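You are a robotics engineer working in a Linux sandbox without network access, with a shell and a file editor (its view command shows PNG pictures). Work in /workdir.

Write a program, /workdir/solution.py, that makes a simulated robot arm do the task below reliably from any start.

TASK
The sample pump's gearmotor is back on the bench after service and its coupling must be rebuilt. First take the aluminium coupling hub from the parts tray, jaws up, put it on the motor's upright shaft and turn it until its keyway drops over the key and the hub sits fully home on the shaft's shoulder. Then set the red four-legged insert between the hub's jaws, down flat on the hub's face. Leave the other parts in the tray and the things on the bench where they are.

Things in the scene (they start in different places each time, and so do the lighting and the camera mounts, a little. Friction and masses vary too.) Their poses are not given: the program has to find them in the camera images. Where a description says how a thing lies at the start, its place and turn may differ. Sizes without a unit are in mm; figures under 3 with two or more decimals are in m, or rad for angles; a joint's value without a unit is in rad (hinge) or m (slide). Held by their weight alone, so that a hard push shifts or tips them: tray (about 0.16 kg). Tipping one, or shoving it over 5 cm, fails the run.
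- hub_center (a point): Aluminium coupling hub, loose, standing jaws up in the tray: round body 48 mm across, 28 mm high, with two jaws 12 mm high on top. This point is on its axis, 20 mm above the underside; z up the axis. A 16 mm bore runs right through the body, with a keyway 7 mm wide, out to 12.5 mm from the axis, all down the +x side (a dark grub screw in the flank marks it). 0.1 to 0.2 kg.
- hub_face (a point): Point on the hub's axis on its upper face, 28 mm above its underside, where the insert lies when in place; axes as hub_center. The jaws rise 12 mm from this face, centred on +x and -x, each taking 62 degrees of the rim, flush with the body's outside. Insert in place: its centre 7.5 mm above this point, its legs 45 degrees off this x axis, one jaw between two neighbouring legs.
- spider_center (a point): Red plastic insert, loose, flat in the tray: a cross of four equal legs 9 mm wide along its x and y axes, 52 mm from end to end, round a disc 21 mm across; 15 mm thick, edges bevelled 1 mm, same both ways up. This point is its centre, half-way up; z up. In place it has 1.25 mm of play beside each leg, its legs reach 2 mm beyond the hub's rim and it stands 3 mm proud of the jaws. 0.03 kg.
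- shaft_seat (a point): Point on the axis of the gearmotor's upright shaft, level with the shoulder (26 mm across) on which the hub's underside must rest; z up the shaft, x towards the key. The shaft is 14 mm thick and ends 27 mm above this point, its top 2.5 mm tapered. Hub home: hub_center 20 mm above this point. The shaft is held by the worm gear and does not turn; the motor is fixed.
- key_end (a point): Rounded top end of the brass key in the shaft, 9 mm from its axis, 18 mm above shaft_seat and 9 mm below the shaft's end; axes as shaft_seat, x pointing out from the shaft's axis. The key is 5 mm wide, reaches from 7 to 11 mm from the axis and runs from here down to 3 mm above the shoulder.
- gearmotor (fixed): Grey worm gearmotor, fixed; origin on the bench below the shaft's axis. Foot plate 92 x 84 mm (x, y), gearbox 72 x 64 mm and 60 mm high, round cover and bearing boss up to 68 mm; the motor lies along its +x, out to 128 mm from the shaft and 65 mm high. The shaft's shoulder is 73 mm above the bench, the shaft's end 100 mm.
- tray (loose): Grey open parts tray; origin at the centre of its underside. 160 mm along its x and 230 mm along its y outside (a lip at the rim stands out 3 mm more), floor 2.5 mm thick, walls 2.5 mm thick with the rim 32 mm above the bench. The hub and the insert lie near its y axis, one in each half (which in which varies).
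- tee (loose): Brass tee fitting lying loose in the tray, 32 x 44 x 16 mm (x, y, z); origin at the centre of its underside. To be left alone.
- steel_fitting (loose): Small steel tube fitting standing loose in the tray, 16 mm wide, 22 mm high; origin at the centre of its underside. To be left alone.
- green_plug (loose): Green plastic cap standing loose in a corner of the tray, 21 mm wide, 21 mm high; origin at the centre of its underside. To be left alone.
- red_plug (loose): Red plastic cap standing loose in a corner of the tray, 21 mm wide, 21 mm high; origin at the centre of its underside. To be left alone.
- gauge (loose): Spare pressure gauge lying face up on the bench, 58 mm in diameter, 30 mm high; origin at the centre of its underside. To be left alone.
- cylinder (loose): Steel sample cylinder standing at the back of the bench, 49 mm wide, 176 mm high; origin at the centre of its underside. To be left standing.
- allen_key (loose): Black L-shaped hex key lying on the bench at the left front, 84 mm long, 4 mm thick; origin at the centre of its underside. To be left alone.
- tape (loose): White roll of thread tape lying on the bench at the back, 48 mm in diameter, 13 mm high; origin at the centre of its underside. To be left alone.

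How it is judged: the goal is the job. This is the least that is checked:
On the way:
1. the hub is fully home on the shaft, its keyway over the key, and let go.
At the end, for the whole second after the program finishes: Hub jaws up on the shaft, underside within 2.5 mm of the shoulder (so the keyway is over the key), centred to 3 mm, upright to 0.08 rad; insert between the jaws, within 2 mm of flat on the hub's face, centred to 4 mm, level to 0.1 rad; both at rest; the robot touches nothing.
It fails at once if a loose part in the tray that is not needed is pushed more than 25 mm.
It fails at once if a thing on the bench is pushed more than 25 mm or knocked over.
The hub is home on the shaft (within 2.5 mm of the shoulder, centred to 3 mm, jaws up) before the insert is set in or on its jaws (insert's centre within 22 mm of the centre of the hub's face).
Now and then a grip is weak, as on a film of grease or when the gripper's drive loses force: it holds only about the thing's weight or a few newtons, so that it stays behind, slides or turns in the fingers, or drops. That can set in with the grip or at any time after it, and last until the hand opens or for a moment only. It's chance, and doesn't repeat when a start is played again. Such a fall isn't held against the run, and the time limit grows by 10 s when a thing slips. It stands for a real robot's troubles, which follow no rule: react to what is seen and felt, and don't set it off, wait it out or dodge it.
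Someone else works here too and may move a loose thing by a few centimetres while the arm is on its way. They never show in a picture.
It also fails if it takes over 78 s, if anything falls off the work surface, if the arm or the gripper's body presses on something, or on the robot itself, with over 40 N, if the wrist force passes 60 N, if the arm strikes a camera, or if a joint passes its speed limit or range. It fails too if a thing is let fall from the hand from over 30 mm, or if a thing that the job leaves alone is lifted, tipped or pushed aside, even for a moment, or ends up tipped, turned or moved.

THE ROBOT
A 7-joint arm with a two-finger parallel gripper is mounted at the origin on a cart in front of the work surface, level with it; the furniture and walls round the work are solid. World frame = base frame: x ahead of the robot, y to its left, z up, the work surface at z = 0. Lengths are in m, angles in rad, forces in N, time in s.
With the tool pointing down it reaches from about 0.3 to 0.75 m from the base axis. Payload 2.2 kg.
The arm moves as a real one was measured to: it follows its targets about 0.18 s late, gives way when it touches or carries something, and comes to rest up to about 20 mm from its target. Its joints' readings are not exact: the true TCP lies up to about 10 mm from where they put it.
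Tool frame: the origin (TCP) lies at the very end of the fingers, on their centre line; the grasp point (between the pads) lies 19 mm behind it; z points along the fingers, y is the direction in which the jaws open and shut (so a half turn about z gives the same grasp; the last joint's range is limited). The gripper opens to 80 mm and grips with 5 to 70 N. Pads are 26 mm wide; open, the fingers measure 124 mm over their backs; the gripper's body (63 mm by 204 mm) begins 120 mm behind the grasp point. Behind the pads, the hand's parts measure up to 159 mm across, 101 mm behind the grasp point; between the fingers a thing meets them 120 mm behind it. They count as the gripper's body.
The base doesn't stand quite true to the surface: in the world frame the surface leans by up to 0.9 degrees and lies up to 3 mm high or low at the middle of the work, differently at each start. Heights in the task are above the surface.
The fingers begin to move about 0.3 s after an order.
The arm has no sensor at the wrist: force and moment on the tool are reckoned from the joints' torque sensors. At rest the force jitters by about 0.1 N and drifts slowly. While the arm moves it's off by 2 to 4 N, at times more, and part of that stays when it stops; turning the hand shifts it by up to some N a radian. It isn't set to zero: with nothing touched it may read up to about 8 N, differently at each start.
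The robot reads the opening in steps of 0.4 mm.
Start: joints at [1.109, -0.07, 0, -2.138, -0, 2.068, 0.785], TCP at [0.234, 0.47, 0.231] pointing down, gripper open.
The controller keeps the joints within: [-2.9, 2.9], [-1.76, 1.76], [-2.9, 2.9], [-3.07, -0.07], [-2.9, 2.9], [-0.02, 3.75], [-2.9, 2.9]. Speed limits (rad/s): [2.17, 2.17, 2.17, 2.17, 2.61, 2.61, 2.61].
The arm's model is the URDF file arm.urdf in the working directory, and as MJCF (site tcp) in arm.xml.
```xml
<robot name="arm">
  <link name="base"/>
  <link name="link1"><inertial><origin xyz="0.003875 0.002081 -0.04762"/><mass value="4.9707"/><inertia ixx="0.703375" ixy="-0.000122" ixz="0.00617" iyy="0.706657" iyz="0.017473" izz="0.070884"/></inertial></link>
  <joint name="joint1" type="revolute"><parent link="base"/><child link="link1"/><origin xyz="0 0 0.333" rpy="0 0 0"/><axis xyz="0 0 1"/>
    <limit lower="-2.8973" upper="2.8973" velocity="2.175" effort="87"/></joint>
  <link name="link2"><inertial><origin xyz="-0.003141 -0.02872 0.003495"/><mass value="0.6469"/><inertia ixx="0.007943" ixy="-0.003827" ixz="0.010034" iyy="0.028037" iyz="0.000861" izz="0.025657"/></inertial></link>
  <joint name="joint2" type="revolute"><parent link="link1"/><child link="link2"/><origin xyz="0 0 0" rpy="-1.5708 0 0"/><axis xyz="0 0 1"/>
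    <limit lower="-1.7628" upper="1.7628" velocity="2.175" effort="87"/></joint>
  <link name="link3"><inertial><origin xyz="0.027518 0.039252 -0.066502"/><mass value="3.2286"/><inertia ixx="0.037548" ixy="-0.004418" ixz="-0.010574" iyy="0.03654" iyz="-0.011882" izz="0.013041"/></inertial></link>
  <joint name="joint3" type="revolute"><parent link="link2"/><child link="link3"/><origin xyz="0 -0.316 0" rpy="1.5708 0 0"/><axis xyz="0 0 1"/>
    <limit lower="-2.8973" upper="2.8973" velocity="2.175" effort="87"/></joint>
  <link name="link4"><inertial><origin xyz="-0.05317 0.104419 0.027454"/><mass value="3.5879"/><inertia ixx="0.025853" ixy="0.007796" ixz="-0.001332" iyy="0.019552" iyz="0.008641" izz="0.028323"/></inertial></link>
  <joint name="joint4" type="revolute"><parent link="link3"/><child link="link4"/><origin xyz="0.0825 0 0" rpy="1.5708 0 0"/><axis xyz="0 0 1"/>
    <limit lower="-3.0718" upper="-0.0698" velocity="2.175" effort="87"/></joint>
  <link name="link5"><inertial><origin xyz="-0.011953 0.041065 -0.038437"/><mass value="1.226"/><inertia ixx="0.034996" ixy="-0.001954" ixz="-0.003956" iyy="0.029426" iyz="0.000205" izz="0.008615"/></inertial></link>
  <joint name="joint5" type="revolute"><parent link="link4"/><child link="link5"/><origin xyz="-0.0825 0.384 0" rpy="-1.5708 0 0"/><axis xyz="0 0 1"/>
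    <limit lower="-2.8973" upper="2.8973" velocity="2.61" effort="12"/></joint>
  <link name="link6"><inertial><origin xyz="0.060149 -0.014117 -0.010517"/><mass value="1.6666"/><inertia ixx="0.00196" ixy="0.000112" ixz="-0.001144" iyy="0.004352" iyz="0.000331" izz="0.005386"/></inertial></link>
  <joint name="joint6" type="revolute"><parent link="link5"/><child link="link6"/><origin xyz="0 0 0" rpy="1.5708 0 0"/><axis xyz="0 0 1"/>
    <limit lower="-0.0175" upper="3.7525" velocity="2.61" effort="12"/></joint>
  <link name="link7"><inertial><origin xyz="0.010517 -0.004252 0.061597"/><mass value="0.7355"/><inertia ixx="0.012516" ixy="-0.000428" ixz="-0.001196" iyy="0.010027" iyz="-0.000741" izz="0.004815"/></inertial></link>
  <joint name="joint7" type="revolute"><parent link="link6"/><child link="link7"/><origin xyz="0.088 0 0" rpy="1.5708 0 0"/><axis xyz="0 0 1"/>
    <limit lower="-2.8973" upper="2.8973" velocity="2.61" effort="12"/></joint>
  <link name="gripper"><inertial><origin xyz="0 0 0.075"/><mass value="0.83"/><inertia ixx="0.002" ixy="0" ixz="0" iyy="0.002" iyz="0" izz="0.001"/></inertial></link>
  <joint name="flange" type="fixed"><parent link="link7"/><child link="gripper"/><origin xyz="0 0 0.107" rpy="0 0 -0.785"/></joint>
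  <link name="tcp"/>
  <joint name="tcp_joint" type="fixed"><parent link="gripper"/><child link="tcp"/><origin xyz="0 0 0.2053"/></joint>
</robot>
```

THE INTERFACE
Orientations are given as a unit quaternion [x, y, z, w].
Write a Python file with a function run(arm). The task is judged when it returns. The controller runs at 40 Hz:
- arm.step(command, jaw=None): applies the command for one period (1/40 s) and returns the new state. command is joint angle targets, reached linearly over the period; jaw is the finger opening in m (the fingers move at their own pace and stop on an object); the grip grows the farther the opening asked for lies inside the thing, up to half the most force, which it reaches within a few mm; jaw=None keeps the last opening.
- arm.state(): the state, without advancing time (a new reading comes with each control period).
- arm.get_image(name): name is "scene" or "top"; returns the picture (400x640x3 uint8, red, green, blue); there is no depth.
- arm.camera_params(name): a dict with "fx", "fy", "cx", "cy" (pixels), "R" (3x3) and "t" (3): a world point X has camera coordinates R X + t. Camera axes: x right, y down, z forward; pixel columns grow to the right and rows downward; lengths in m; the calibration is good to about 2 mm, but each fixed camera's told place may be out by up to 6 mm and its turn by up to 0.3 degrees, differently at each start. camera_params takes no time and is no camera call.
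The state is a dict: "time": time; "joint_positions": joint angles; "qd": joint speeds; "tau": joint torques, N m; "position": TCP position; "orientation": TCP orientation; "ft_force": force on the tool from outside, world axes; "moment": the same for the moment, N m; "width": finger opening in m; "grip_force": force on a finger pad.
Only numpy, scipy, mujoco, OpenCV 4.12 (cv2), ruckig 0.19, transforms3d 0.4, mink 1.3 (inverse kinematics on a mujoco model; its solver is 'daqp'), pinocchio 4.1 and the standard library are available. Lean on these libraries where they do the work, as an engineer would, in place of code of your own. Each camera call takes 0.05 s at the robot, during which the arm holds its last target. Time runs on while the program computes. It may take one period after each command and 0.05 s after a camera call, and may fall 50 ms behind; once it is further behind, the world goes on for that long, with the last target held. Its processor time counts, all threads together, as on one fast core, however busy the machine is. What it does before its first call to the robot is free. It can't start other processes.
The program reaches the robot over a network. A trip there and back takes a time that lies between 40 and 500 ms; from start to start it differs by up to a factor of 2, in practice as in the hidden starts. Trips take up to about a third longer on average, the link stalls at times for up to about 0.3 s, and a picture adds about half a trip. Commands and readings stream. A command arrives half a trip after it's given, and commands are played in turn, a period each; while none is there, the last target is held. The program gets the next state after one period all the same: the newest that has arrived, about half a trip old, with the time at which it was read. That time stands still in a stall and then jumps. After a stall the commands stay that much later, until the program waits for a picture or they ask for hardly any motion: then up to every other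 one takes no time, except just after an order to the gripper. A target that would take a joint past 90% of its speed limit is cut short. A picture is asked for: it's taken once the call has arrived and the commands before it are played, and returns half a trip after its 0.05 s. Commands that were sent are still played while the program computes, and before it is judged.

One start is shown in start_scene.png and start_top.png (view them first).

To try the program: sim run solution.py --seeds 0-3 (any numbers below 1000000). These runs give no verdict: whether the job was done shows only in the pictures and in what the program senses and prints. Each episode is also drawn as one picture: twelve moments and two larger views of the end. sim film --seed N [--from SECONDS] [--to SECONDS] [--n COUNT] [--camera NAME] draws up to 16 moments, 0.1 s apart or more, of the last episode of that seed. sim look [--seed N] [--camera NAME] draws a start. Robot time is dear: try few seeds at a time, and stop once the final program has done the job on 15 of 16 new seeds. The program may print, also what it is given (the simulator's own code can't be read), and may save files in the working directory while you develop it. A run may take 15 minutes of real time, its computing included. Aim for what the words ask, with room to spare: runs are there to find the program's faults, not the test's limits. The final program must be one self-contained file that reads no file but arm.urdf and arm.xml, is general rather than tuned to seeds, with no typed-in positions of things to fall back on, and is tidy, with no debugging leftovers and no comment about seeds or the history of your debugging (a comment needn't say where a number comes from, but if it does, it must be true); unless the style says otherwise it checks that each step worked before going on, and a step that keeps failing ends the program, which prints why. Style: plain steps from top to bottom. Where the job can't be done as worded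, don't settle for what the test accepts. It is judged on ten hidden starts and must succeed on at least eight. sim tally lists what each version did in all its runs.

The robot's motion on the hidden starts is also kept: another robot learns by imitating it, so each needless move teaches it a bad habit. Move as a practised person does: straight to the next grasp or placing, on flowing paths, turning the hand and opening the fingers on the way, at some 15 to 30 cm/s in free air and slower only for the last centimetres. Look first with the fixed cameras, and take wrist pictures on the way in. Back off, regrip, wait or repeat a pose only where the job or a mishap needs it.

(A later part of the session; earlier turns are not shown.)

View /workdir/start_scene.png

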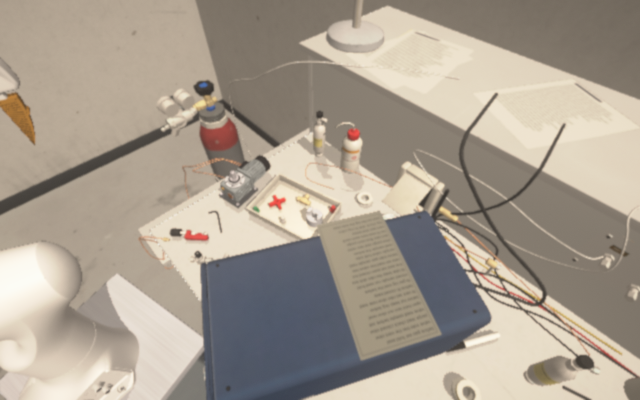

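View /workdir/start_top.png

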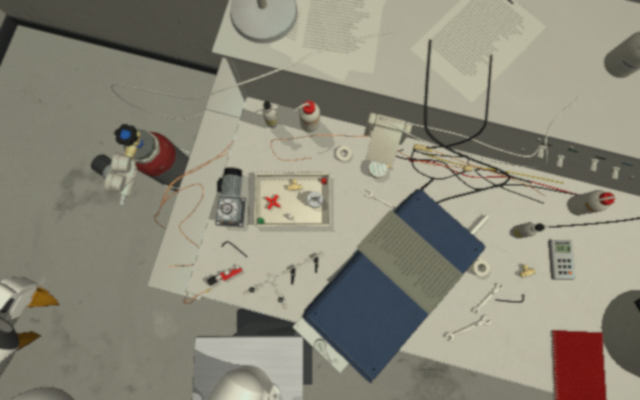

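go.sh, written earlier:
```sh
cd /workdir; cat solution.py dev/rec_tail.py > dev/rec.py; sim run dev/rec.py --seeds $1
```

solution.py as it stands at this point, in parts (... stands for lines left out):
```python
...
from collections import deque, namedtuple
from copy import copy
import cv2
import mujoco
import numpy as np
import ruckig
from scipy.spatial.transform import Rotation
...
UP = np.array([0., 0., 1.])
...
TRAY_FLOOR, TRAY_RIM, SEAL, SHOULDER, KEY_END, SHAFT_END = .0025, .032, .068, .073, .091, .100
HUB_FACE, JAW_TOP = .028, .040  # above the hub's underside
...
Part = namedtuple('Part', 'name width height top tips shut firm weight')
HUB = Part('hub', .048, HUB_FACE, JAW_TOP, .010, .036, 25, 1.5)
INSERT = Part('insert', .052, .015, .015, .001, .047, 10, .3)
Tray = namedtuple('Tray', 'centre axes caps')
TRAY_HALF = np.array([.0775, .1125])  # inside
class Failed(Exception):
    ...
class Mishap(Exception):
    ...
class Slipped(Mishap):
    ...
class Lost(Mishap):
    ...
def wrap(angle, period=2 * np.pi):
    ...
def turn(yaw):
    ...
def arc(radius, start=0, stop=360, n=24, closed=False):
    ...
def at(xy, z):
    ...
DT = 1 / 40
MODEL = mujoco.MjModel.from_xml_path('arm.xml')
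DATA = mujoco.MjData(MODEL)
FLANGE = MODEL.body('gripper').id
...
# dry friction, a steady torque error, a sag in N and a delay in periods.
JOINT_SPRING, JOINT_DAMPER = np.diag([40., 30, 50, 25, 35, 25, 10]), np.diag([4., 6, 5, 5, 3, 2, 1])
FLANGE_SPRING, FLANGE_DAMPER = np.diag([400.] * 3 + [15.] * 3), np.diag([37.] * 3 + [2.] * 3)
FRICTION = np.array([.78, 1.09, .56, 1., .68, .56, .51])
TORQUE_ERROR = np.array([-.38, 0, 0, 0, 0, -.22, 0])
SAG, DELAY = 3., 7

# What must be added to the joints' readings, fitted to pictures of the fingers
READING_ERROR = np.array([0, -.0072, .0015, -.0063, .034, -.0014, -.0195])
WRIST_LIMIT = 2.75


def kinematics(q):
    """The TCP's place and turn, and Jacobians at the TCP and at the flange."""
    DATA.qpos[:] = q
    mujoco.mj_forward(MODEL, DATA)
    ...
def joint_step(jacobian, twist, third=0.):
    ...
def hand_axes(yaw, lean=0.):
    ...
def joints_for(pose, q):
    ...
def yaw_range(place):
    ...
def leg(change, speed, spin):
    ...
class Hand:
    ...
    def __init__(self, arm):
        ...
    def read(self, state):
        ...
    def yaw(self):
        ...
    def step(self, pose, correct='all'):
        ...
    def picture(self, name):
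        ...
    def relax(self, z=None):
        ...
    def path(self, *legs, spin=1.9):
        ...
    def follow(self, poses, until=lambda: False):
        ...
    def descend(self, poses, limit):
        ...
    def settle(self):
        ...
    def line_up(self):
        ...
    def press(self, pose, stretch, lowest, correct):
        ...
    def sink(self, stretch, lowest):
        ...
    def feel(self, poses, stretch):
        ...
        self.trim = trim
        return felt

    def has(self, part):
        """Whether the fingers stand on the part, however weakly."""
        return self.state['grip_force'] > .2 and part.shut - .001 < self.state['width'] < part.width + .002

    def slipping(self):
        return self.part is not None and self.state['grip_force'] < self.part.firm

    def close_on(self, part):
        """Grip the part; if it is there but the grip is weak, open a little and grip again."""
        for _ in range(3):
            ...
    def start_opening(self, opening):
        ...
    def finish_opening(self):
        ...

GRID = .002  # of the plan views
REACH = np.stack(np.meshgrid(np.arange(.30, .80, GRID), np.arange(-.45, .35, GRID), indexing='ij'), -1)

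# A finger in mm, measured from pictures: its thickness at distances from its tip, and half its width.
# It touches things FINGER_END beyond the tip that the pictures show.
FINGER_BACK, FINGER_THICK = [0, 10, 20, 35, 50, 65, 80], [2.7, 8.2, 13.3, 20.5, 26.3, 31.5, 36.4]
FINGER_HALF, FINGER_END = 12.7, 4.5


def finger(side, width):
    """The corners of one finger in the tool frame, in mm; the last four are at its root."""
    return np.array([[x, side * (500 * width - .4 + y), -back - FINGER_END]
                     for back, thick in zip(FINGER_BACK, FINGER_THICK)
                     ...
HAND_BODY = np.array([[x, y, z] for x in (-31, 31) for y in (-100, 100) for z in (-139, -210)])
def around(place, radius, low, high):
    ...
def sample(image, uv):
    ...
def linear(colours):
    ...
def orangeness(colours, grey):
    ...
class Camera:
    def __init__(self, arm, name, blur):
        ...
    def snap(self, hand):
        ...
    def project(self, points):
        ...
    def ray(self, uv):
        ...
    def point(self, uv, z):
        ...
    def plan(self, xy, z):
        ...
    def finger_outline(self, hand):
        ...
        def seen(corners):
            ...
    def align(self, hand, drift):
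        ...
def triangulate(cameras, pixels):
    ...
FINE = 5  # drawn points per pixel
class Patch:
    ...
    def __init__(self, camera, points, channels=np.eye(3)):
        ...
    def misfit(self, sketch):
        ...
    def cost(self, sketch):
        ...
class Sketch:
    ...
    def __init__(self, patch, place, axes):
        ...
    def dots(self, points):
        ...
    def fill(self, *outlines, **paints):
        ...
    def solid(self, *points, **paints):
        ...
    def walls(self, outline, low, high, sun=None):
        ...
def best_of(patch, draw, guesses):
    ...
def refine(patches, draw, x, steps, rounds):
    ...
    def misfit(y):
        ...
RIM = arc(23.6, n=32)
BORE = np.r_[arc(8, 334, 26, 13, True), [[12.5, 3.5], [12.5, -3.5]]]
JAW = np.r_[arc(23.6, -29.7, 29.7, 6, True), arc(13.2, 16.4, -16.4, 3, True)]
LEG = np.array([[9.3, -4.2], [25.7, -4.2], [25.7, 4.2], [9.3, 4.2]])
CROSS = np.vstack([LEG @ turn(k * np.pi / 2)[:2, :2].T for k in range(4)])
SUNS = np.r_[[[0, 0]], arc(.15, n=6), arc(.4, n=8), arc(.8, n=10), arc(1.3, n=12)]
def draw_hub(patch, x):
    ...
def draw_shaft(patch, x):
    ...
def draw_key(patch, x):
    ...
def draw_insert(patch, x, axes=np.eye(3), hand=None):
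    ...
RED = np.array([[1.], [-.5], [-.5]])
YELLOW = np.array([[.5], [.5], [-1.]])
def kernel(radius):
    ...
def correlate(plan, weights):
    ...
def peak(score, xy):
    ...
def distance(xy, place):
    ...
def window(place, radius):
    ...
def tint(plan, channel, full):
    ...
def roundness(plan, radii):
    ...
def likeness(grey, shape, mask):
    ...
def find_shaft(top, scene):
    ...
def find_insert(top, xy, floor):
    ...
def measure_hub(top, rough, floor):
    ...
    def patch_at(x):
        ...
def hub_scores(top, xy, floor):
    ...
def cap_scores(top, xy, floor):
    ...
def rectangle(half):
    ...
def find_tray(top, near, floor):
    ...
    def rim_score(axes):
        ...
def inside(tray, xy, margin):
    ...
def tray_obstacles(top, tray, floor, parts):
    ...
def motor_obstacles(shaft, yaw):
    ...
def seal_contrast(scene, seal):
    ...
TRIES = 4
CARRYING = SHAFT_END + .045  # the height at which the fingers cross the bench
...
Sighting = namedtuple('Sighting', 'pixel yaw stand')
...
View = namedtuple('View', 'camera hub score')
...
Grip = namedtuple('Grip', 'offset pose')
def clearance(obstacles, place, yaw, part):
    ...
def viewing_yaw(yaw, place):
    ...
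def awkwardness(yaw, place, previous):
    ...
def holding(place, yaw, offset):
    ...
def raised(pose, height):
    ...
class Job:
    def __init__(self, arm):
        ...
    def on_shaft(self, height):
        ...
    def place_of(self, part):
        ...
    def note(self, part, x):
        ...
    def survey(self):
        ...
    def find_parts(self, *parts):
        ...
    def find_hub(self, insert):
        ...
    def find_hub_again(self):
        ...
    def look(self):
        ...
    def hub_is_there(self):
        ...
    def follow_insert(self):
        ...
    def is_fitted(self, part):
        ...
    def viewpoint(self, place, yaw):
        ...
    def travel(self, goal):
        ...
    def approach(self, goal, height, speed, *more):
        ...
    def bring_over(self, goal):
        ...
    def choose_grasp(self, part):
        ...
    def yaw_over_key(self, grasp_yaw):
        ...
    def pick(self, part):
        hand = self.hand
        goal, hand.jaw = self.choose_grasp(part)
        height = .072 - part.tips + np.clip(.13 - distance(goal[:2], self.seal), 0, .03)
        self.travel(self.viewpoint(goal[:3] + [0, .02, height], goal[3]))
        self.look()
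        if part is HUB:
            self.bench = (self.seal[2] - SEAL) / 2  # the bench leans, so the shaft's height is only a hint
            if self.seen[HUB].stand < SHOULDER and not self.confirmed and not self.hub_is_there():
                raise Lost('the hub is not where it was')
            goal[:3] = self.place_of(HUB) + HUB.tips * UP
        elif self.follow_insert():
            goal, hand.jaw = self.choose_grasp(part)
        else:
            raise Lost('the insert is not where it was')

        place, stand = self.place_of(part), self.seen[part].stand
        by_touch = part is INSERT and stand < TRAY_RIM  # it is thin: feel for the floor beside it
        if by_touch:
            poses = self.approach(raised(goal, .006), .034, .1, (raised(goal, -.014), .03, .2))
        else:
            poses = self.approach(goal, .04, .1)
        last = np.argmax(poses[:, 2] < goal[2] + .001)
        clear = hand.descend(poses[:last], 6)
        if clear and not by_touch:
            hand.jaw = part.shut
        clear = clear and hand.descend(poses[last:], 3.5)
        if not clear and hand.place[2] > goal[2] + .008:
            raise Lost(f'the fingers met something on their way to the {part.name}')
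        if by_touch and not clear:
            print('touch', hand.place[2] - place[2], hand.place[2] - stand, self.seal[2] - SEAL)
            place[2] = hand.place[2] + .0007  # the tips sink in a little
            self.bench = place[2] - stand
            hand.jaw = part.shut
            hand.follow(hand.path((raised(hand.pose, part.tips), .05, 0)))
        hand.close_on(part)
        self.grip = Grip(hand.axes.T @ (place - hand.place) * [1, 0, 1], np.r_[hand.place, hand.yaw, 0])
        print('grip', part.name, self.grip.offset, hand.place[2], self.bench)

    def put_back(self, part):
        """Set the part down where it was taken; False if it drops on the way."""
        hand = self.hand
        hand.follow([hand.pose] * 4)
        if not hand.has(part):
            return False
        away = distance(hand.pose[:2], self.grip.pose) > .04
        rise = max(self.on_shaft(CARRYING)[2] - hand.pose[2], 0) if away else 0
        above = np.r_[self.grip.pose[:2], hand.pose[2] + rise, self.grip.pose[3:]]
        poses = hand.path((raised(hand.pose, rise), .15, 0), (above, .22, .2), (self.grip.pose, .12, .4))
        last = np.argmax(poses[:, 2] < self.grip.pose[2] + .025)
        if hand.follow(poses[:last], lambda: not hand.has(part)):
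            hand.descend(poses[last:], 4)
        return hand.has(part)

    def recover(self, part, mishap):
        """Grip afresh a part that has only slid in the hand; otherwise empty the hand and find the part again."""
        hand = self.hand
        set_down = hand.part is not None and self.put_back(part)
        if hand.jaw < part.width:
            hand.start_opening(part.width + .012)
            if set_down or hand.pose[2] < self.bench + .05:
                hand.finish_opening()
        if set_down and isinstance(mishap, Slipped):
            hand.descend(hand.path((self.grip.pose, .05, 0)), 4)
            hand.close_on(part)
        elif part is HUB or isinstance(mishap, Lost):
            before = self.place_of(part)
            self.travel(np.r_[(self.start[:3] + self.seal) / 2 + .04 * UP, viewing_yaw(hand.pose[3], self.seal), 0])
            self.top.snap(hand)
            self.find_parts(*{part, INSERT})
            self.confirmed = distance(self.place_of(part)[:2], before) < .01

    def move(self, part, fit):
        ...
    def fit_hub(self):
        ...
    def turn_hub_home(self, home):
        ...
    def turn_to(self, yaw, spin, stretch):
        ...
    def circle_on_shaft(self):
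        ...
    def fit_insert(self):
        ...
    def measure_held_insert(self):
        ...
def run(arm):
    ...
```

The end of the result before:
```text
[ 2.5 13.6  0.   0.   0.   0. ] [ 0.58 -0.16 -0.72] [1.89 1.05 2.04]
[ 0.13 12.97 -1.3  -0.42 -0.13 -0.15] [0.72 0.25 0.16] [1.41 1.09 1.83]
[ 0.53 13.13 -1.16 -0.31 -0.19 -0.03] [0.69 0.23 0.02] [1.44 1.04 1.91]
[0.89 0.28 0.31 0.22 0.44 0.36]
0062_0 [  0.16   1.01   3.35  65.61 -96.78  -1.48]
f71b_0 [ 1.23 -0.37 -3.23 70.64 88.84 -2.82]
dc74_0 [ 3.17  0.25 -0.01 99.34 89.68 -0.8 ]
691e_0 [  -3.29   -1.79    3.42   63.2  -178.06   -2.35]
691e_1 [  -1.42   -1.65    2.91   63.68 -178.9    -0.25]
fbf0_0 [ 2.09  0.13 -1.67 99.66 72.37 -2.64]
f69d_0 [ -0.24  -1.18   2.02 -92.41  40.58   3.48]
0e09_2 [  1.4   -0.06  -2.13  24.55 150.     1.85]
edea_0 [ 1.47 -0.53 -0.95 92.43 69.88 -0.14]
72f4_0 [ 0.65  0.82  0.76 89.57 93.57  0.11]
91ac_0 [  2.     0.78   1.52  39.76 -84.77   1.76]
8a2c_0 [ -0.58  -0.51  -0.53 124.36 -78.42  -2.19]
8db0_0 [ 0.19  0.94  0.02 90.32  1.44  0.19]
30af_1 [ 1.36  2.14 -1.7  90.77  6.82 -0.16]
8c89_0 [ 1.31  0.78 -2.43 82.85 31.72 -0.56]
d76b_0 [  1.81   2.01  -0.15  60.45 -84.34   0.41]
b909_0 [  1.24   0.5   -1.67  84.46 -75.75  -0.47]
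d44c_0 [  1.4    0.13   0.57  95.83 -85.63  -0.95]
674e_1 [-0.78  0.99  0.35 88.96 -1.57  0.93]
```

```bash
cd /workdir && python - <<'E'
s=open('solution.py').read()
def rep(a,b,n=1):
    global s
    assert s.count(a)==n,(s.count(a),a)
    s=s.replace(a,b)
rep("FINGER_HALF, FINGER_END = 12.7, 4.5","FINGER_HALF, FINGER_END = 13.2, 1.5")
rep("""# What must be added to the joints' readings, fitted to pictures of the fingers
READING_ERROR = np.array([0, -.0072, .0015, -.0063, .034, -.0014, -.0195])
""","""# What must be added to the joints' readings and to the TCP's place, fitted to pictures and placings
READING_ERROR = np.array([0, -.0072, .0015, -.0063, .034, -.0014, -.0195])
MODEL.site('tcp').pos += [-.0012, -.0003, 0]
""")
rep("""        return self.state['grip_force'] > .2 and part.shut - .001 < self.state['width'] < part.width + .002
""","""        force = self.state['grip_force']
        give = min(.002 + force / 3500, .007)  # the most that the pads yield
        return force > .2 and -.002 < part.width - self.state['width'] < give
""")
rep("(raised(goal, -.014), .03, .2)","(raised(goal, -.01), .03, .2)")
rep("""        poses = hand.path((raised(hand.pose, rise), .15, 0), (above, .22, .2), (self.grip.pose, .12, .4))
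""","""        near = raised(self.grip.pose, min(.012, above[2] - self.grip.pose[2]))
        poses = hand.path((raised(hand.pose, rise), .15, 0), (above, .24, .2), (near, .18, .4), (self.grip.pose, .04, .25))
""")
rep("""        if set_down and isinstance(mishap, Slipped):
            hand.descend(hand.path((self.grip.pose, .05, 0)), 4)
            hand.close_on(part)
""","""        if set_down and isinstance(mishap, Slipped):
            if not hand.descend(hand.path((self.grip.pose, .05, 0)), 4) and hand.place[2] > self.grip.pose[2] + .004:
                raise Lost(f'the {part.name} has shifted under the fingers')
            hand.close_on(part)
""")
rep("TRIES = 4\n","TRIES = 5\n")
open('solution.py','w').write(s)
E
grep -n "site" arm.xml; sed -n '/^# -* the job/,$p' solution.py
```

```text
27:                    <site name="tcp" pos="0 0 0.2053"/>
# ---------------------------------------------------------------------------------------- the job

TRIES = 5
CARRYING = SHAFT_END + .045  # the height at which the fingers cross the bench

# pixel: where the top camera saw the centre of the part's upper face; stand: its underside above the bench
Sighting = namedtuple('Sighting', 'pixel yaw stand')
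# the top camera with its first picture, and where and how clearly that showed the hub
View = namedtuple('View', 'camera hub score')
# offset: the centre of the part's underside in the tool frame; pose: the hand's when it closed
Grip = namedtuple('Grip', 'offset pose')


def clearance(obstacles, place, yaw, part):
    """The room behind the fingers when their pads touch a part whose underside is at place."""
    obstacles = obstacles[obstacles[:, 2] > place[2] + part.tips - .005]
    x, y = abs((obstacles[:, :2] - place[:2]) @ turn(yaw)[:2, :2]).T
    thick = np.interp(1000 * (obstacles[:, 2] - place[2] - part.tips), FINGER_BACK, FINGER_THICK) / 1000
    beside, behind = x - .013, y - part.width / 2 - thick - .001
    return np.maximum(2 * beside, behind).min(initial=.05)


def viewing_yaw(yaw, place):
    """The yaw nearest the given one at which both cameras see between the fingers."""
    low, high = yaw_range(place)
    options = [np.clip(yaw, max(best - .35, low), min(best + .35, high))
               for best in np.radians([-110, 70]) if low < best + .35]
    return min(options, key=lambda option: abs(option - yaw))


def awkwardness(yaw, place, previous):
    """A price on the turning that a yaw of the hand at a place calls for."""
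    view = viewing_yaw(yaw, place)
    return .3 * abs(view - previous) + abs(view - yaw)


def holding(place, yaw, offset):
    """The hand's pose that puts the point at offset in the tool frame at place."""
    return np.r_[place - hand_axes(yaw) @ offset, yaw, 0]


def raised(pose, height):
    return pose + [0, 0, height, 0, 0]


class Job:
    def __init__(self, arm):
        self.hand = Hand(arm)
        self.top, self.scene = self.cameras = Camera(arm, 'top', 1.), Camera(arm, 'scene', .8)
        self.start = self.hand.pose
        self.bench = 0.  # its height under the tray, as the arm reads it
        self.seen, self.confirmed = {}, False  # confirmed: a second clear view found the part unmoved
        self.first_view = self.grip = None

    # What is where, in the arm's own readings

    def on_shaft(self, height):
        """The point on the shaft's axis at a height above the bench."""
        return self.seal + (height - SEAL) * UP

    def place_of(self, part):
        pixel, _, stand = self.seen[part]
        return self.top.point(pixel, self.bench + stand + part.height) - part.height * UP

    def note(self, part, x):
        self.seen[part] = Sighting(self.top.project(x[:3] + part.height * UP), x[3], x[2] - self.bench)

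    def survey(self):
        """Find everything while the arm is still out of the way."""
        for camera in self.cameras:
            camera.snap(self.hand)
        self.top.align(self.hand, 0)
        self.top.doubt += np.eye(2)
        self.seal_pixels, self.motor_yaw, self.key_yaw = find_shaft(*self.cameras)
        self.seal = self.top.point(self.seal_pixels[0], SEAL)
        self.find_parts(HUB, INSERT)
        print('survey', self.seal, np.degrees(self.key_yaw), np.degrees(self.seen[HUB].yaw), self.place_of(HUB), self.place_of(INSERT))

    def find_parts(self, *parts):
        """Find the tray and the parts in the latest top picture; one that fell may lie outside the tray."""
        top, floor = self.top, self.bench + TRAY_FLOOR
        insert = find_insert(top, REACH, floor)
        if insert is None:
            raise Failed('the insert is not to be seen lying flat')
        self.tray = tray = find_tray(top, self.tray.centre if self.seen else insert, floor)
        if not inside(tray, insert[:2], 0):
            on_hub = distance(insert[:2], top.point(self.seal_pixels[0], floor)) < .04
            insert = find_insert(top, REACH, self.on_shaft(SHOULDER + JAW_TOP)[2] if on_hub else self.bench)
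        self.note(INSERT, insert)

        if HUB in parts:
            self.note(HUB, self.find_hub_again() if self.first_view else self.find_hub(insert))

        points = np.vstack([tray_obstacles(top, tray, self.bench + TRAY_FLOOR, [self.place_of(p) for p in parts]),
                            motor_obstacles(top.point(self.seal_pixels[0], self.bench + SEAL), self.motor_yaw)])
        self.obstacle_pixels, self.obstacle_heights = top.project(points + self.bench * UP), points[:, 2]

    def find_hub(self, insert):
        """The hub's place and yaw at the start: near the tray's long axis, in the half without the insert."""
        xy, floor = window(self.tray.centre, .15), self.bench + TRAY_FLOOR
        likely = inside(self.tray, xy, np.array([.04, .02])) & (distance(xy, insert) > .06)
        rough, score = peak(hub_scores(self.top, xy, floor) * likely, xy)
        print('hub score', score, (hub_scores(self.top, xy, floor) * likely * (distance(xy, rough) > .035)).max())
        if score < .3:
            raise Failed('the hub is not to be seen in the tray')
        self.first_view = View(copy(self.top), rough, score)
        return measure_hub(self.top, rough, floor)

    def find_hub_again(self):
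        """The hub's place and yaw after a mishap: on the shaft, in the tray or on the bench."""
        first, floor = self.first_view, self.bench + TRAY_FLOOR
        uv = self.seal_pixels[0] + np.stack(np.mgrid[-6:7, -6:7], -1)
        shafts = [sample(camera.image, uv).mean(-1).ravel() for camera in (first.camera, self.top)]
        if np.corrcoef(shafts)[0, 1] < .6:
            return np.r_[self.on_shaft(SHOULDER + .007), self.key_yaw]  # a height that suits it home or on the key

        xy = window(self.tray.centre, .26)
        other_things = cv2.dilate(hub_scores(first.camera, xy, floor), np.ones((5, 5))) > .3
        other_things &= distance(xy, first.hub) > .03
        rough, score = peak(hub_scores(self.top, xy, floor) * ~other_things, xy)
        print('hub again', score, first.score)
        if score < .6 * first.score + .05:
            raise Failed('the hub is not to be seen standing anywhere')
        return measure_hub(self.top, rough, floor if inside(self.tray, rough, 0) else self.bench)

    def look(self):
        """With the hand at rest, take both pictures and bring the cameras into line with the arm."""
        self.hand.settle()
        for camera in self.cameras:
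            camera.snap(self.hand)
            camera.align(self.hand, .35)
        self.seal = triangulate(self.cameras, self.seal_pixels)
        print('seal', self.seal)

    def hub_is_there(self):
        """Whether the top picture, in which the arm may shade it, still shows the hub in its place."""
        place = self.place_of(HUB)
        xy = window(place, .08)
        scores = hub_scores(self.top, xy, place[2])
        here = scores[distance(xy, place) < .012].max()
        print('hub there', here, scores.max())
        return here > .3 and here > .8 * scores[distance(xy, place) < .06].max()

    def follow_insert(self):
        """Find the insert near its last place in the top picture; False if it is gone or the tray has moved."""
        place = self.place_of(INSERT)
        insert = find_insert(self.top, window(place, .09), place[2])
        print('insert', place, insert)
        if insert is None:
            return False
        if distance(insert[:2], place) > .01:
            caps = [cap_scores(self.top, window(cap, .04), self.bench + TRAY_FLOOR)[i][15:-15, 15:-15].max()
                    for i, cap in enumerate(self.tray.caps)]
            if max(caps) < .2:
                return False
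        self.note(INSERT, insert)
        return True

    def is_fitted(self, part):
        """Whether a fresh scene picture shows the part down in its place."""
        scene, seat = self.scene, self.on_shaft(SHOULDER + HUB_FACE)
        scene.snap(self.hand)
        if part is HUB:
            print('seal contrast', seal_contrast(scene, self.seal))
            return seal_contrast(scene, self.seal) < .045
        patch = Patch(scene, around(seat, .032, .005, .027), RED)
        x = best_of(patch, draw_insert, [np.r_[seat + height * UP, yaw] for height in (0, .006, .012)
                                         for yaw in np.radians(np.arange(0, 90, 15))])
        x, _ = refine([patch], draw_insert, x, [.0007, .0007, 0, .04], 3)
        miss, sight = scene.point(scene.project(x[:3]), seat[2]) - seat, seat - scene.origin
        height = -sight[2] * (miss @ sight) / (sight[:2] @ sight[:2])  # that would make it seem so far beyond the seat
        print('final', miss, height, np.degrees(wrap(x[3] - self.key_yaw - np.pi / 4, np.pi / 2)), patch.paints['face'] - patch.paints['ground'])
        return patch.paints['face'] - patch.paints['ground'] > 15 and height < .0055 and np.linalg.norm(miss) < .007

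    # Moves

    def viewpoint(self, place, yaw):
        """The pose at place that leans the wrist out of the top camera's line of sight."""
        sight = place - self.top.origin
        return np.r_[place, viewing_yaw(yaw, place), np.clip(.36 + sight[1] / sight[2], 0, .3)]

    def travel(self, goal):
        """Go to a pose in one flowing move: up out of the things, over the motor, down."""
        hand, safe, legs = self.hand, self.on_shaft(CARRYING)[2], []
        if hand.pose[2] < safe - .02:
            if goal[2] < safe - .02 and distance(goal[:2], hand.pose) < .07:
                safe = goal[2]
            legs.append((np.r_[hand.pose[:2], safe - .015, hand.pose[3:]], .24, 0))
        over = np.r_[goal[:2], max(goal[2], safe if goal[2] < safe - .02 else 0), goal[3:]]
        legs.append((over, .28, .55 if hand.part else .42))
        legs.append((goal, .17, np.interp(distance(goal[:2], self.seal), [.1, .18], [.4, .75])))
        if not hand.follow(hand.path(*legs), hand.slipping):
            raise Slipped(f'the grip on the {hand.part.name} gave way')

    def approach(self, goal, height, speed, *more):
        """The poses from a viewpoint to goal, the last height of them straight down, and along any more legs."""
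        return self.hand.path((raised(goal, height), .2, 0), (goal, speed, .36), *more)

    def bring_over(self, goal):
        """From a viewpoint to goal, arriving at sinking pace. This close, even a weak grip is best carried on with."""
        hand = self.hand
        poses = self.approach(raised(goal, -.006), .02, .045)
        if not hand.follow(poses[poses[:, 2] > goal[2]], lambda: not hand.has(hand.part)):
            raise Lost(f'the {hand.part.name} dropped from the hand')
        hand.line_up()

    def choose_grasp(self, part):
        """The hand's pose for taking a part, and the opening that shares out the room round the fingers."""
        place, own_yaw = self.place_of(part), self.seen[part].yaw
        obstacles = self.top.point(self.obstacle_pixels, self.bench + self.obstacle_heights)
        low, high = yaw_range(place)
        if part is HUB:
            obstacles = np.vstack([obstacles, self.place_of(INSERT) + at(arc(INSERT.width / 2), INSERT.height)])
            grasps = [(yaw, 0, self.yaw_over_key(yaw)[0]) for yaw in np.arange(low, high, .05)]
        else:  # across two opposite legs, which need not be in the middle of the pads
            grasps = [(yaw, aside, 150 * abs(aside)) for yaw in own_yaw + np.arange(-4, 5) * np.pi / 2
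                      for aside in (-.006, 0, .006) if low < yaw < high]
        options = []
        for yaw, aside, price in grasps:
            centre = place + aside * turn(yaw)[:, 0]
            room = clearance(obstacles, centre, yaw, part)
            price += 300 * max(.018 - room, 0) + awkwardness(yaw, place, self.hand.pose[3])
            options.append((price, room, np.r_[centre + part.tips * UP, yaw, 0]))
        _, room, pose = min(options, key=lambda option: option[0])
        print('room', room, np.degrees(pose[3]), 1e3 * distance(pose[:2], place))
        if room < -.003:
            raise Failed(f'there is no room for the fingers round the {part.name}')
        return pose, part.width + np.clip(room, .007, .02)

    def yaw_over_key(self, grasp_yaw):
        """The price and the yaw of the hand that puts the keyway over the key, with room left to turn on."""
        low, high = yaw_range(self.seal)
        yaws = grasp_yaw + wrap(self.key_yaw - self.seen[HUB].yaw) + np.array([-2, 0, 2]) * np.pi
        return min((awkwardness(yaw, self.seal, grasp_yaw) + 10 * max(low + .4 - yaw, yaw + .4 - high, 0)
                    + max(.7 - abs(yaw - (low + high) / 2), 0), np.clip(yaw, low, high)) for yaw in yaws)

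    def pick(self, part):
        hand = self.hand
        goal, hand.jaw = self.choose_grasp(part)
        height = .072 - part.tips + np.clip(.13 - distance(goal[:2], self.seal), 0, .03)
        self.travel(self.viewpoint(goal[:3] + [0, .02, height], goal[3]))
        self.look()
        if part is HUB:
            self.bench = (self.seal[2] - SEAL) / 2  # the bench leans, so the shaft's height is only a hint
            if self.seen[HUB].stand < SHOULDER and not self.confirmed and not self.hub_is_there():
                raise Lost('the hub is not where it was')
            goal[:3] = self.place_of(HUB) + HUB.tips * UP
        elif self.follow_insert():
            goal, hand.jaw = self.choose_grasp(part)
        else:
            raise Lost('the insert is not where it was')

        place, stand = self.place_of(part), self.seen[part].stand
        by_touch = part is INSERT and stand < TRAY_RIM  # it is thin: feel for the floor beside it
        if by_touch:
            poses = self.approach(raised(goal, .006), .034, .1, (raised(goal, -.01), .03, .2))
        else:
            poses = self.approach(goal, .04, .1)
        last = np.argmax(poses[:, 2] < goal[2] + .001)
        clear = hand.descend(poses[:last], 6)
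        if clear and not by_touch:
            hand.jaw = part.shut
        clear = clear and hand.descend(poses[last:], 3.5)
        if not clear and hand.place[2] > goal[2] + .008:
            raise Lost(f'the fingers met something on their way to the {part.name}')
        if by_touch and not clear:
            print('touch', hand.place[2] - place[2], hand.place[2] - stand, self.seal[2] - SEAL)
            place[2] = hand.place[2] + .0007  # the tips sink in a little
            self.bench = place[2] - stand
            hand.jaw = part.shut
            hand.follow(hand.path((raised(hand.pose, part.tips), .05, 0)))
        hand.close_on(part)
        self.grip = Grip(hand.axes.T @ (place - hand.place) * [1, 0, 1], np.r_[hand.place, hand.yaw, 0])
        print('grip', part.name, self.grip.offset, hand.place[2], self.bench)

    def put_back(self, part):
        """Set the part down where it was taken; False if it drops on the way."""
        hand = self.hand
        hand.follow([hand.pose] * 4)
        if not hand.has(part):
            return False
        away = distance(hand.pose[:2], self.grip.pose) > .04
        rise = max(self.on_shaft(CARRYING)[2] - hand.pose[2], 0) if away else 0
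        above = np.r_[self.grip.pose[:2], hand.pose[2] + rise, self.grip.pose[3:]]
        near = raised(self.grip.pose, min(.012, above[2] - self.grip.pose[2]))
        poses = hand.path((raised(hand.pose, rise), .15, 0), (above, .24, .2), (near, .18, .4), (self.grip.pose, .04, .25))
        last = np.argmax(poses[:, 2] < self.grip.pose[2] + .025)
        if hand.follow(poses[:last], lambda: not hand.has(part)):
            hand.descend(poses[last:], 4)
        return hand.has(part)

    def recover(self, part, mishap):
        """Grip afresh a part that has only slid in the hand; otherwise empty the hand and find the part again."""
        hand = self.hand
        set_down = hand.part is not None and self.put_back(part)
        if hand.jaw < part.width:
            hand.start_opening(part.width + .012)
            if set_down or hand.pose[2] < self.bench + .05:
                hand.finish_opening()
        if set_down and isinstance(mishap, Slipped):
            if not hand.descend(hand.path((self.grip.pose, .05, 0)), 4) and hand.place[2] > self.grip.pose[2] + .004:
                raise Lost(f'the {part.name} has shifted under the fingers')
            hand.close_on(part)
        elif part is HUB or isinstance(mishap, Lost):
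            before = self.place_of(part)
            self.travel(np.r_[(self.start[:3] + self.seal) / 2 + .04 * UP, viewing_yaw(hand.pose[3], self.seal), 0])
            self.top.snap(hand)
            self.find_parts(*{part, INSERT})
            self.confirmed = distance(self.place_of(part)[:2], before) < .01

    def move(self, part, fit):
        """Take a part and fit it, trying again after a mishap."""
        mishap = None
        for _ in range(TRIES):
            try:
                if mishap:
                    print(f'Trying again: {mishap}.')
                    self.recover(part, mishap)
                    if self.hand.part is None and self.seen[part].stand > SHOULDER and self.is_fitted(part):
                        return
                if self.hand.part is None:
                    self.pick(part)
                return fit()
            except Mishap as latest:
                mishap = latest
        if self.hand.part is not None and self.put_back(part):
            self.hand.start_opening(part.width + .012)
            self.hand.finish_opening()
        raise Failed(f'{mishap}, at the last of {TRIES} tries')

    # The hub

    def fit_hub(self):
        hand, (offset, taken) = self.hand, self.grip
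        if self.seen[HUB].stand < SHOULDER:
            _, yaw = self.yaw_over_key(taken[3])
            self.travel(self.viewpoint(self.on_shaft(SHAFT_END) + [0, -.01, HUB.tips + .028], yaw))
            self.look()
            self.bring_over(holding(self.on_shaft(SHAFT_END + .006), yaw, offset))
            home = holding(self.on_shaft(SHOULDER), yaw, offset)[2]
        else:
            home = hand.place[2] - (KEY_END - SHOULDER)
        goal = hand.pose
        locked = self.turn_hub_home(home)
        print('home', hand.place[2] - home, hand.place - goal[:3], locked, np.degrees(hand.yaw - goal[3]))
        if not locked and not hand.slipping() and self.seen[HUB].stand < SHOULDER:
            self.key_yaw = self.seen[HUB].yaw + hand.yaw - taken[3]  # surer than the glimpse of the key

        hand.start_opening(.068)
        self.top.snap(hand)
        self.follow_insert()
        hand.finish_opening()
        if not self.is_fitted(HUB):
            raise Mishap('the hub is not down on the shoulder')

    def turn_hub_home(self, home):
        """Let the hub down the shaft and turn it until it drops over the key, bringing the hand to the height home.

        Returns True if the hand stays higher but the key locks the hub both ways: it has slid in the fingers."""
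        hand, stretch, lowest = self.hand, .015, home - .01
        hand.sink(stretch, lowest)
        print('sunk', hand.place[2] - home)
        low, high = yaw_range(self.seal)
        yaw = hand.pose[3]
        side = np.sign((low + high) / 2 - yaw)

        # Turn about the expected yaw, then about the opposite one, then through whatever is left. The heights
        # are those above which the hub may be resting on the shaft's end, not yet on the key.
        near = [(-.4, .5), (.4, .5)]
        far = [(np.pi - .4, 1.1), (np.pi + .4, .5), (2 * np.pi, .8), (-np.pi, 1.)]
        for height, sweeps in (.022, near), (.019, far):
            if hand.place[2] > home + height:
                self.circle_on_shaft()
                hand.sink(stretch, lowest)
                print('spiral', hand.place[2] - home)
            for angle, spin in sweeps:
                if hand.place[2] < home + .009:
                    return False
                target = np.clip(yaw + side * angle, low, high)
                way = np.sign(target - hand.pose[3])
                if self.turn_to(target, spin, stretch):
                    hand.sink(stretch, lowest)
                    if hand.place[2] > home + .009 and self.turn_to(hand.pose[3] - .4 * way, .5, stretch):
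                        hand.sink(stretch, lowest)
                        if hand.place[2] < home + .022:
                            return hand.place[2] > home + .009
                print('swept', hand.place[2] - home, np.degrees(hand.yaw - yaw))
        if hand.place[2] > home + .009:
            raise Mishap('the hub does not drop over the key')
        return False

    def turn_to(self, yaw, spin, stretch):
        hand = self.hand
        return hand.feel(hand.path((np.r_[hand.pose[:3], yaw, 0], .05, 0), spin=spin), stretch)

    def circle_on_shaft(self):
        """Circle outwards until the bore finds the shaft, farthest along the pads, where the hub's place is least sure."""
        hand, t = self.hand, np.arange(0, 5, DT)
        spiral = t[:, None] * np.c_[.0024 * np.cos(5 * t), .0014 * np.sin(5 * t), 0 * t] @ turn(hand.yaw).T
        centre = hand.pose
        if not hand.feel(centre + np.c_[spiral, 0 * t, 0 * t], .012):
            hand.follow(hand.path((np.r_[centre[:2], hand.pose[2:]], .03, 0)))

    # The insert

    def fit_insert(self):
        hand = self.hand
        low, high = yaw_range(self.seal)
        yaws = [yaw for yaw in self.key_yaw + np.pi / 4 + np.arange(-9, 9) * np.pi / 2 if low + .8 < yaw < high - .8]
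        yaw = min(yaws, key=lambda option: awkwardness(option, self.seal, hand.pose[3]))
        self.travel(self.viewpoint(self.on_shaft(SHOULDER + JAW_TOP) + [0, -.01, INSERT.tips + .028], yaw))
        self.look()
        offset = self.measure_held_insert()
        goal = holding(self.on_shaft(SHOULDER + JAW_TOP + .004), yaw, offset)
        home = holding(self.on_shaft(SHOULDER + HUB_FACE), yaw, offset)[2]
        self.bring_over(goal)

        stretch, lowest = .012, home - .005
        hand.sink(stretch, lowest)
        print('sunk', hand.place[2] - home, hand.place - goal[:3])
        t = np.arange(0, 11, DT)
        radius = np.interp(t, [0, 1.5, 5, 6], [0, .002, .0045, .002])
        swing = np.interp(t, [0, 2, 5, 8], [.08, .14, .25, .8]) * np.sin(np.interp(t, [0, 5, 11], [0, 15, 22]))
        search = goal + np.c_[radius * np.cos(4.7 * t), radius * np.sin(4.7 * t), 0 * t, swing, 0 * t]
        for _ in range(2):
            if hand.place[2] < home + .005 or not hand.feel(search, .01):
                break
            hand.sink(stretch, lowest)
            print('felt', hand.place[2] - home, hand.place - goal[:3], np.degrees(hand.yaw - yaw))
        if hand.place[2] > home + .005:
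            raise Mishap('the insert does not go in between the jaws')

        hand.start_opening(.07)
        hand.finish_opening()
        hand.follow(hand.path((raised(hand.pose, .055), .2, 0)))
        hand.settle()
        if not self.is_fitted(INSERT):
            raise Lost('the insert is not lying between the jaws')

    def measure_held_insert(self):
        """Where the insert sits in the hand, from both pictures."""
        hand, axes = self.hand, self.hand.axes @ np.diag([1, -1, -1])
        x = np.r_[hand.place + hand.axes @ self.grip.offset, 0]
        patches = [Patch(camera, x[:3] + around(np.zeros(3), .031, 0, .015) @ axes.T, RED) for camera in self.cameras]
        x, _ = refine(patches, lambda patch, y: draw_insert(patch, y, axes, hand), x, [.0007, .0007, .0007, .04], 4)
        offset = hand.axes.T @ (x[:3] - hand.place)
        print('held', hand.state['width'], hand.state['grip_force'], self.grip.offset, offset, np.degrees(x[3]), [p.paints['face'] - p.paints['ground'] for p in patches])
        return offset


def run(arm):
    job = Job(arm)
    try:
        job.survey()
        job.move(HUB, job.fit_hub)
        job.move(INSERT, job.fit_insert)
        print('The hub is home on the shaft and the insert lies between its jaws.')
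    except Failed as reason:
        print(f'Stopped: {reason}.')
```

```bash
cd /workdir && python - <<'E'
s=open('solution.py').read()
def rep(a,b,n=1):
    global s
    assert s.count(a)==n,(s.count(a),a)
    s=s.replace(a,b)
a=s.index("    def put_back(");b=s.index("        if set_down and isinstance")
s=s[:a]+'''    def put_back(self):
        """Set what is in the hand down where it was taken, unless it drops on the way."""
        hand, taken = self.hand, self.grip.pose
        hand.follow([hand.pose] * 4)
        away = distance(hand.pose[:2], taken) > .04
        height = max(hand.pose[2], self.on_shaft(CARRYING)[2]) if away else hand.pose[2]
        poses = hand.path((raised(hand.pose, height - hand.pose[2]), .15, 0), (raised(taken, height - taken[2]), .24, .2),
                          (raised(taken, min(.012, height - taken[2])), .18, .4), (taken, .04, .25))
        last = np.argmax(poses[:, 2] < taken[2] + .035)
        if not hand.empty() and hand.follow(poses[:last], hand.empty):
            hand.descend(poses[last:], 4)

    def recover(self, part, mishap):
        """Grip afresh a part that has only slid in the hand; otherwise empty the hand and find the part again."""
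        hand = self.hand
        if hand.part is not None:
            self.put_back()
        set_down, empty = hand.has(part), hand.empty()
        if hand.jaw < part.width:
            hand.start_opening(part.width + .012)
            if not empty or hand.pose[2] < self.bench + .05:
                hand.finish_opening()
'''+s[b:]
rep("""        if self.hand.part is not None and self.put_back(part):
""","""        if self.hand.part is not None:
            self.put_back()
""")
rep("""    def slipping(self):""","""    def empty(self):
        return self.state['grip_force'] < .2

    def slipping(self):""")
rep("        return force > .2 and -.002","        return not self.empty() and -.002")
rep("""        force = self.state['grip_force']
        give = min(.002 + force / 3500, .007)""","""        give = min(.002 + self.state['grip_force'] / 3500, .007)""")
rep("lambda: not hand.has(hand.part)):","hand.empty):")
rep("search = goal + np.c_[","search = np.c_[")
rep("not hand.feel(search, .01)","not hand.feel(hand.pose + search, .01)")
rep("""        if insert is None:
            raise Failed('the insert is not to be seen lying flat')
        self.tray = tray = find_tray(top, self.tray.centre if self.seen else insert, floor)
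        if not inside(tray, insert[:2], 0):
            on_hub = distance(insert[:2], top.point(self.seal_pixels[0], floor)) < .04
            insert = find_insert(top, REACH, self.on_shaft(SHOULDER + JAW_TOP)[2] if on_hub else self.bench)
        self.note(INSERT, insert)
""","""        if insert is None:
            raise Failed('the insert is not to be seen lying flat')
        self.tray = tray = find_tray(top, self.tray.centre if self.seen else insert, floor)
        self.note(INSERT, insert)
        if not inside(tray, insert[:2], 0):
            on_hub = distance(insert[:2], top.point(self.seal_pixels[0], floor)) < .04
            stand = self.on_shaft(SHOULDER + JAW_TOP)[2] - self.bench if on_hub else 0.
            self.seen[INSERT] = self.seen[INSERT]._replace(stand=stand)
""")
open('solution.py','w').write(s)
E
sh dev/go.sh 17-20 | grep -v ' align '
```

```text
seed 17: ran (24.42 s, 0.89 s of it while the program computed)
  peaks (forces smoothed over 0.04 s; joint_speed as a share of its limit): {'wrist_N': 10.42, 'joint_speed': 0.57}
  printed:
    0.7 hub score 0.876528 0.27047756
    1.0 survey [ 0.5346 -0.0132  0.068 ] 0.0 223.24828851265656 [ 0.5555 -0.1316  0.0025] [ 0.563  -0.26    0.0025]
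    1.0 room 0.018022875716607555 -85.78748202281218 0.0
    4.9 seal [ 0.5341 -0.0126  0.0702]
    4.9 hub there 0.85460734 0.85460734
    6.8 grip hub [ 0.0003 -0.      0.0095] 0.013101846509532944 0.0010991482553754303
    9.6 seal [ 0.5333 -0.0136  0.0721]
    12.0 sunk -0.002217349468639662
    12.0 home -0.002217349468639662 [ 0.0014  0.0003 -0.0353] False 0.15068116806636692
    12.1 insert [ 0.562  -0.2596  0.0036] [ 0.5622 -0.2596  0.0036  1.3687]
    12.6 seal contrast 0.0032609105
    12.6 room 0.017494199810420854 78.42039931237692 0.0
    15.0 seal [ 0.5344 -0.0138  0.0704]
    15.0 insert [ 0.5629 -0.26    0.0036] [ 0.563  -0.2601  0.0036  1.3716]
    15.0 room 0.017482795998139063 78.5863690981328 0.0
    16.7 touch 0.00030743860583402893 0.0014065868612094592 0.0024079664312274818
    17.3 grip insert [-0.0001 -0.      0.0009] 0.005510017309781512 0.0021065868612094594
    19.6 seal [ 0.534  -0.0135  0.0708]
    19.7 held 0.048928 35.000045851338655 [-0.0001 -0.      0.0009] [-0.0021  0.0006 -0.0001] -0.38654365881337244 [array([31.2181]), array([50.2726])]
    21.5 sunk 0.002167664206823919 [ 0.0016 -0.0004 -0.0138]
    23.1 final [ 0.0031  0.0035 -0.    ] 0.0048069908751364465 2.623684205578843 [77.4566]
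    23.1 The hub is home on the shaft and the insert lies between its jaws.
    saved r_da5a_0
seed 18: ran (24.87 s, 0.96 s of it while the program computed)
  peaks (forces smoothed over 0.04 s; joint_speed as a share of its limit): {'wrist_N': 14.64, 'joint_speed': 0.59}
  printed:
    0.8 hub score 0.83356017 0.2983514
    1.1 survey [0.4456 0.0869 0.068 ] 10.0 240.82339492052637 [ 0.5867 -0.0941  0.0025] [ 0.6085 -0.2166  0.0025]
    1.1 room 0.023175204879001265 -90.16253301428365 0.0
    5.1 seal [0.4495 0.0875 0.069 ]
    5.1 hub there 0.61560553 0.61560553
    7.0 grip hub [0.0005 0.     0.0095] 0.012519673008844323 0.0005044792592845126
    9.8 seal [0.4471 0.0858 0.0702]
    11.9 sunk -0.004448075285744563
    11.9 home -0.004448075285744563 [-0.0011 -0.0022 -0.0375] False 1.3104723600711017
    12.0 insert [ 0.6106 -0.2174  0.003 ] [ 0.6106 -0.2175  0.003   1.3824]
    12.6 seal contrast 0.0047717094
    12.6 room 0.016500605750366524 79.20740607846132 0.0
    15.2 seal [0.4489 0.0854 0.0698]
    15.2 insert [ 0.6118 -0.2176  0.003 ] [ 0.6118 -0.2176  0.003   1.3731]
    15.2 room 0.01665095320206977 78.67464580766938 0.0
    16.8 touch 0.0034590787703016185 0.003963558029586131 0.001837251282205632
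    17.4 grip insert [-0.0002 -0.      0.0009] 0.00810860513603534 0.004663558029586131
    20.1 seal [0.4479 0.0858 0.0689]
    20.2 held 0.048576 34.999996481928974 [-0.0002 -0.      0.0009] [-0.0028  0.0007  0.0018] 0.8550616260083275 [array([17.5283]), array([22.7842])]
    21.9 sunk 0.00012721841444110482 [-0.0002 -0.0007 -0.0159]
    23.5 final [-0.0013 -0.0007  0.    ] -0.0013072178842576318 -1.2239446309020505 [25.1845]
    23.5 The hub is home on the shaft and the insert lies between its jaws.
    saved r_8fb1_0
seed 19: ran (23.54 s, 0.91 s of it while the program computed)
  peaks (forces smoothed over 0.04 s; joint_speed as a share of its limit): {'wrist_N': 10.49, 'joint_speed': 0.57}
  printed:
    0.7 hub score 0.8743533 0.34082696
    1.0 survey [0.5465 0.0547 0.068 ] 5.0 425.4886637930069 [ 0.5398 -0.0855  0.0025] [ 0.5136 -0.2061  0.0025]
    1.0 room 0.02015342194016378 70.38099439300153 0.0
    4.7 seal [0.548  0.054  0.0678]
    4.7 hub there 0.87093145 0.87093145
    6.6 grip hub [-0.0003  0.      0.0096] 0.012042613867551039 -8.574161577783179e-05
    8.5 seal [0.5467 0.0529 0.0698]
    11.0 sunk -0.0022231868134605787
    11.0 home -0.0022231868134605787 [ 0.0017  0.0002 -0.0353] False 0.049454515739257486
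    11.1 insert [ 0.5142 -0.2076  0.0024] [ 0.5143 -0.2076  0.0024  1.1389]
    11.6 seal contrast 0.0050882697
    11.6 room 0.02024782662542565 65.25442128527907 0.0
    13.9 seal [0.5456 0.0519 0.0704]
    13.9 insert [ 0.5131 -0.2082  0.0024] [ 0.5131 -0.2082  0.0024  1.1403]
    13.9 room 0.02025306131495806 65.33708571325047 0.0
    15.6 touch 1.5099789166986288e-05 -7.06418266108455e-05 0.0024251458390898706
    16.2 grip insert [-0.0001  0.      0.0005] 0.003588000469750552 0.0006293581733891546
    18.6 seal [0.5452 0.0516 0.0711]
    18.7 held 0.04752 19.104278984013945 [-0.0001  0.      0.0005] [-0.0025  0.0003  0.0008] -0.11601420729090735 [array([85.7448]), array([140.7196])]
    20.6 sunk -0.000981916581356268 [-0.0001 -0.0005 -0.017 ]
    22.2 final [ 0.0011  0.0003 -0.    ] 0.0008904811368249718 -2.917968006764075 [39.941]
    22.2 The hub is home on the shaft and the insert lies between its jaws.
    saved r_61a4_0
seed 20: ran (37.79 s, 0.92 s of it while the program computed)
  peaks (forces smoothed over 0.04 s; joint_speed as a share of its limit): {'wrist_N': 13.96, 'joint_speed': 0.77}
  printed:
    0.7 hub score 0.74743044 0.3007527
    1.0 survey [0.6516 0.0047 0.068 ] 285.0 168.54880269852444 [ 0.5335 -0.2045  0.0025] [ 0.4781 -0.0965  0.0025]
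    1.0 room 0.02127357673076476 -61.916982014336355 0.0
    4.8 seal [0.6498 0.0061 0.0679]
    4.8 hub there 0.7215856 0.7215856
    6.8 grip hub [-0.0001  0.      0.0098] 0.012232141124960155 -4.638439432000374e-05
    9.4 seal [0.6496 0.0048 0.0693]
    11.5 sunk 0.014709834875183889
    12.7 swept 0.014778916121449118 23.047501646174887
    14.8 swept 0.014649838729370548 -23.182453995199644
    17.5 swept 0.015189573874132709 -157.30590002386757
    18.2 swept 0.015170771040067824 -166.78911581737853
    18.4 swept 0.015170685897308286 -166.53966900306384
    24.8 swept -0.002620674152157429 136.2597373292314
    24.8 home -0.002620674152157429 [ 0.0026  0.0001 -0.0357] False 136.12911122342416
    24.9 insert [ 0.4765 -0.0963  0.0025] [ 0.4765 -0.0963  0.0025  1.2072]
    25.4 seal contrast 0.022144794
    25.4 room 0.011621038445618993 69.16907224948251 0.0
    28.2 seal [0.6483 0.0037 0.0697]
    28.2 insert [ 0.4751 -0.0971  0.0025] [ 0.4749 -0.0973  0.0025  1.2112]
    28.2 room 0.01171549275983394 69.39930848934691 0.0
    30.0 touch -0.0006825065527210766 -0.0007288909470410804 0.0016624871184382495
    30.5 grip insert [0.     0.     0.0008] 0.0032731218905416304 -2.889094704108027e-05
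    32.7 seal [0.6492 0.0033 0.0698]
    32.7 held 0.048928 35.000008419156075 [0.     0.     0.0008] [0.0017 0.0003 0.0011] 0.550337977484135 [array([72.0464]), array([144.0226])]
    34.9 sunk -0.001000060390587032 [ 0.0009  0.0002 -0.017 ]
    36.4 final [-0.0007 -0.0007  0.    ] -0.0008701949835519986 -0.04714860536786481 [172.5964]
    36.4 The hub is home on the shaft and the insert lies between its jaws.
    saved r_d5b2_0
seed 17 drawn, picture: /workdir/pics/film_36_17.png
seed 18 drawn, picture: /workdir/pics/film_36_18.png
seed 19 drawn, picture: /workdir/pics/film_36_19.png
seed 20 drawn, picture: /workdir/pics/film_36_20.png
4 run
```

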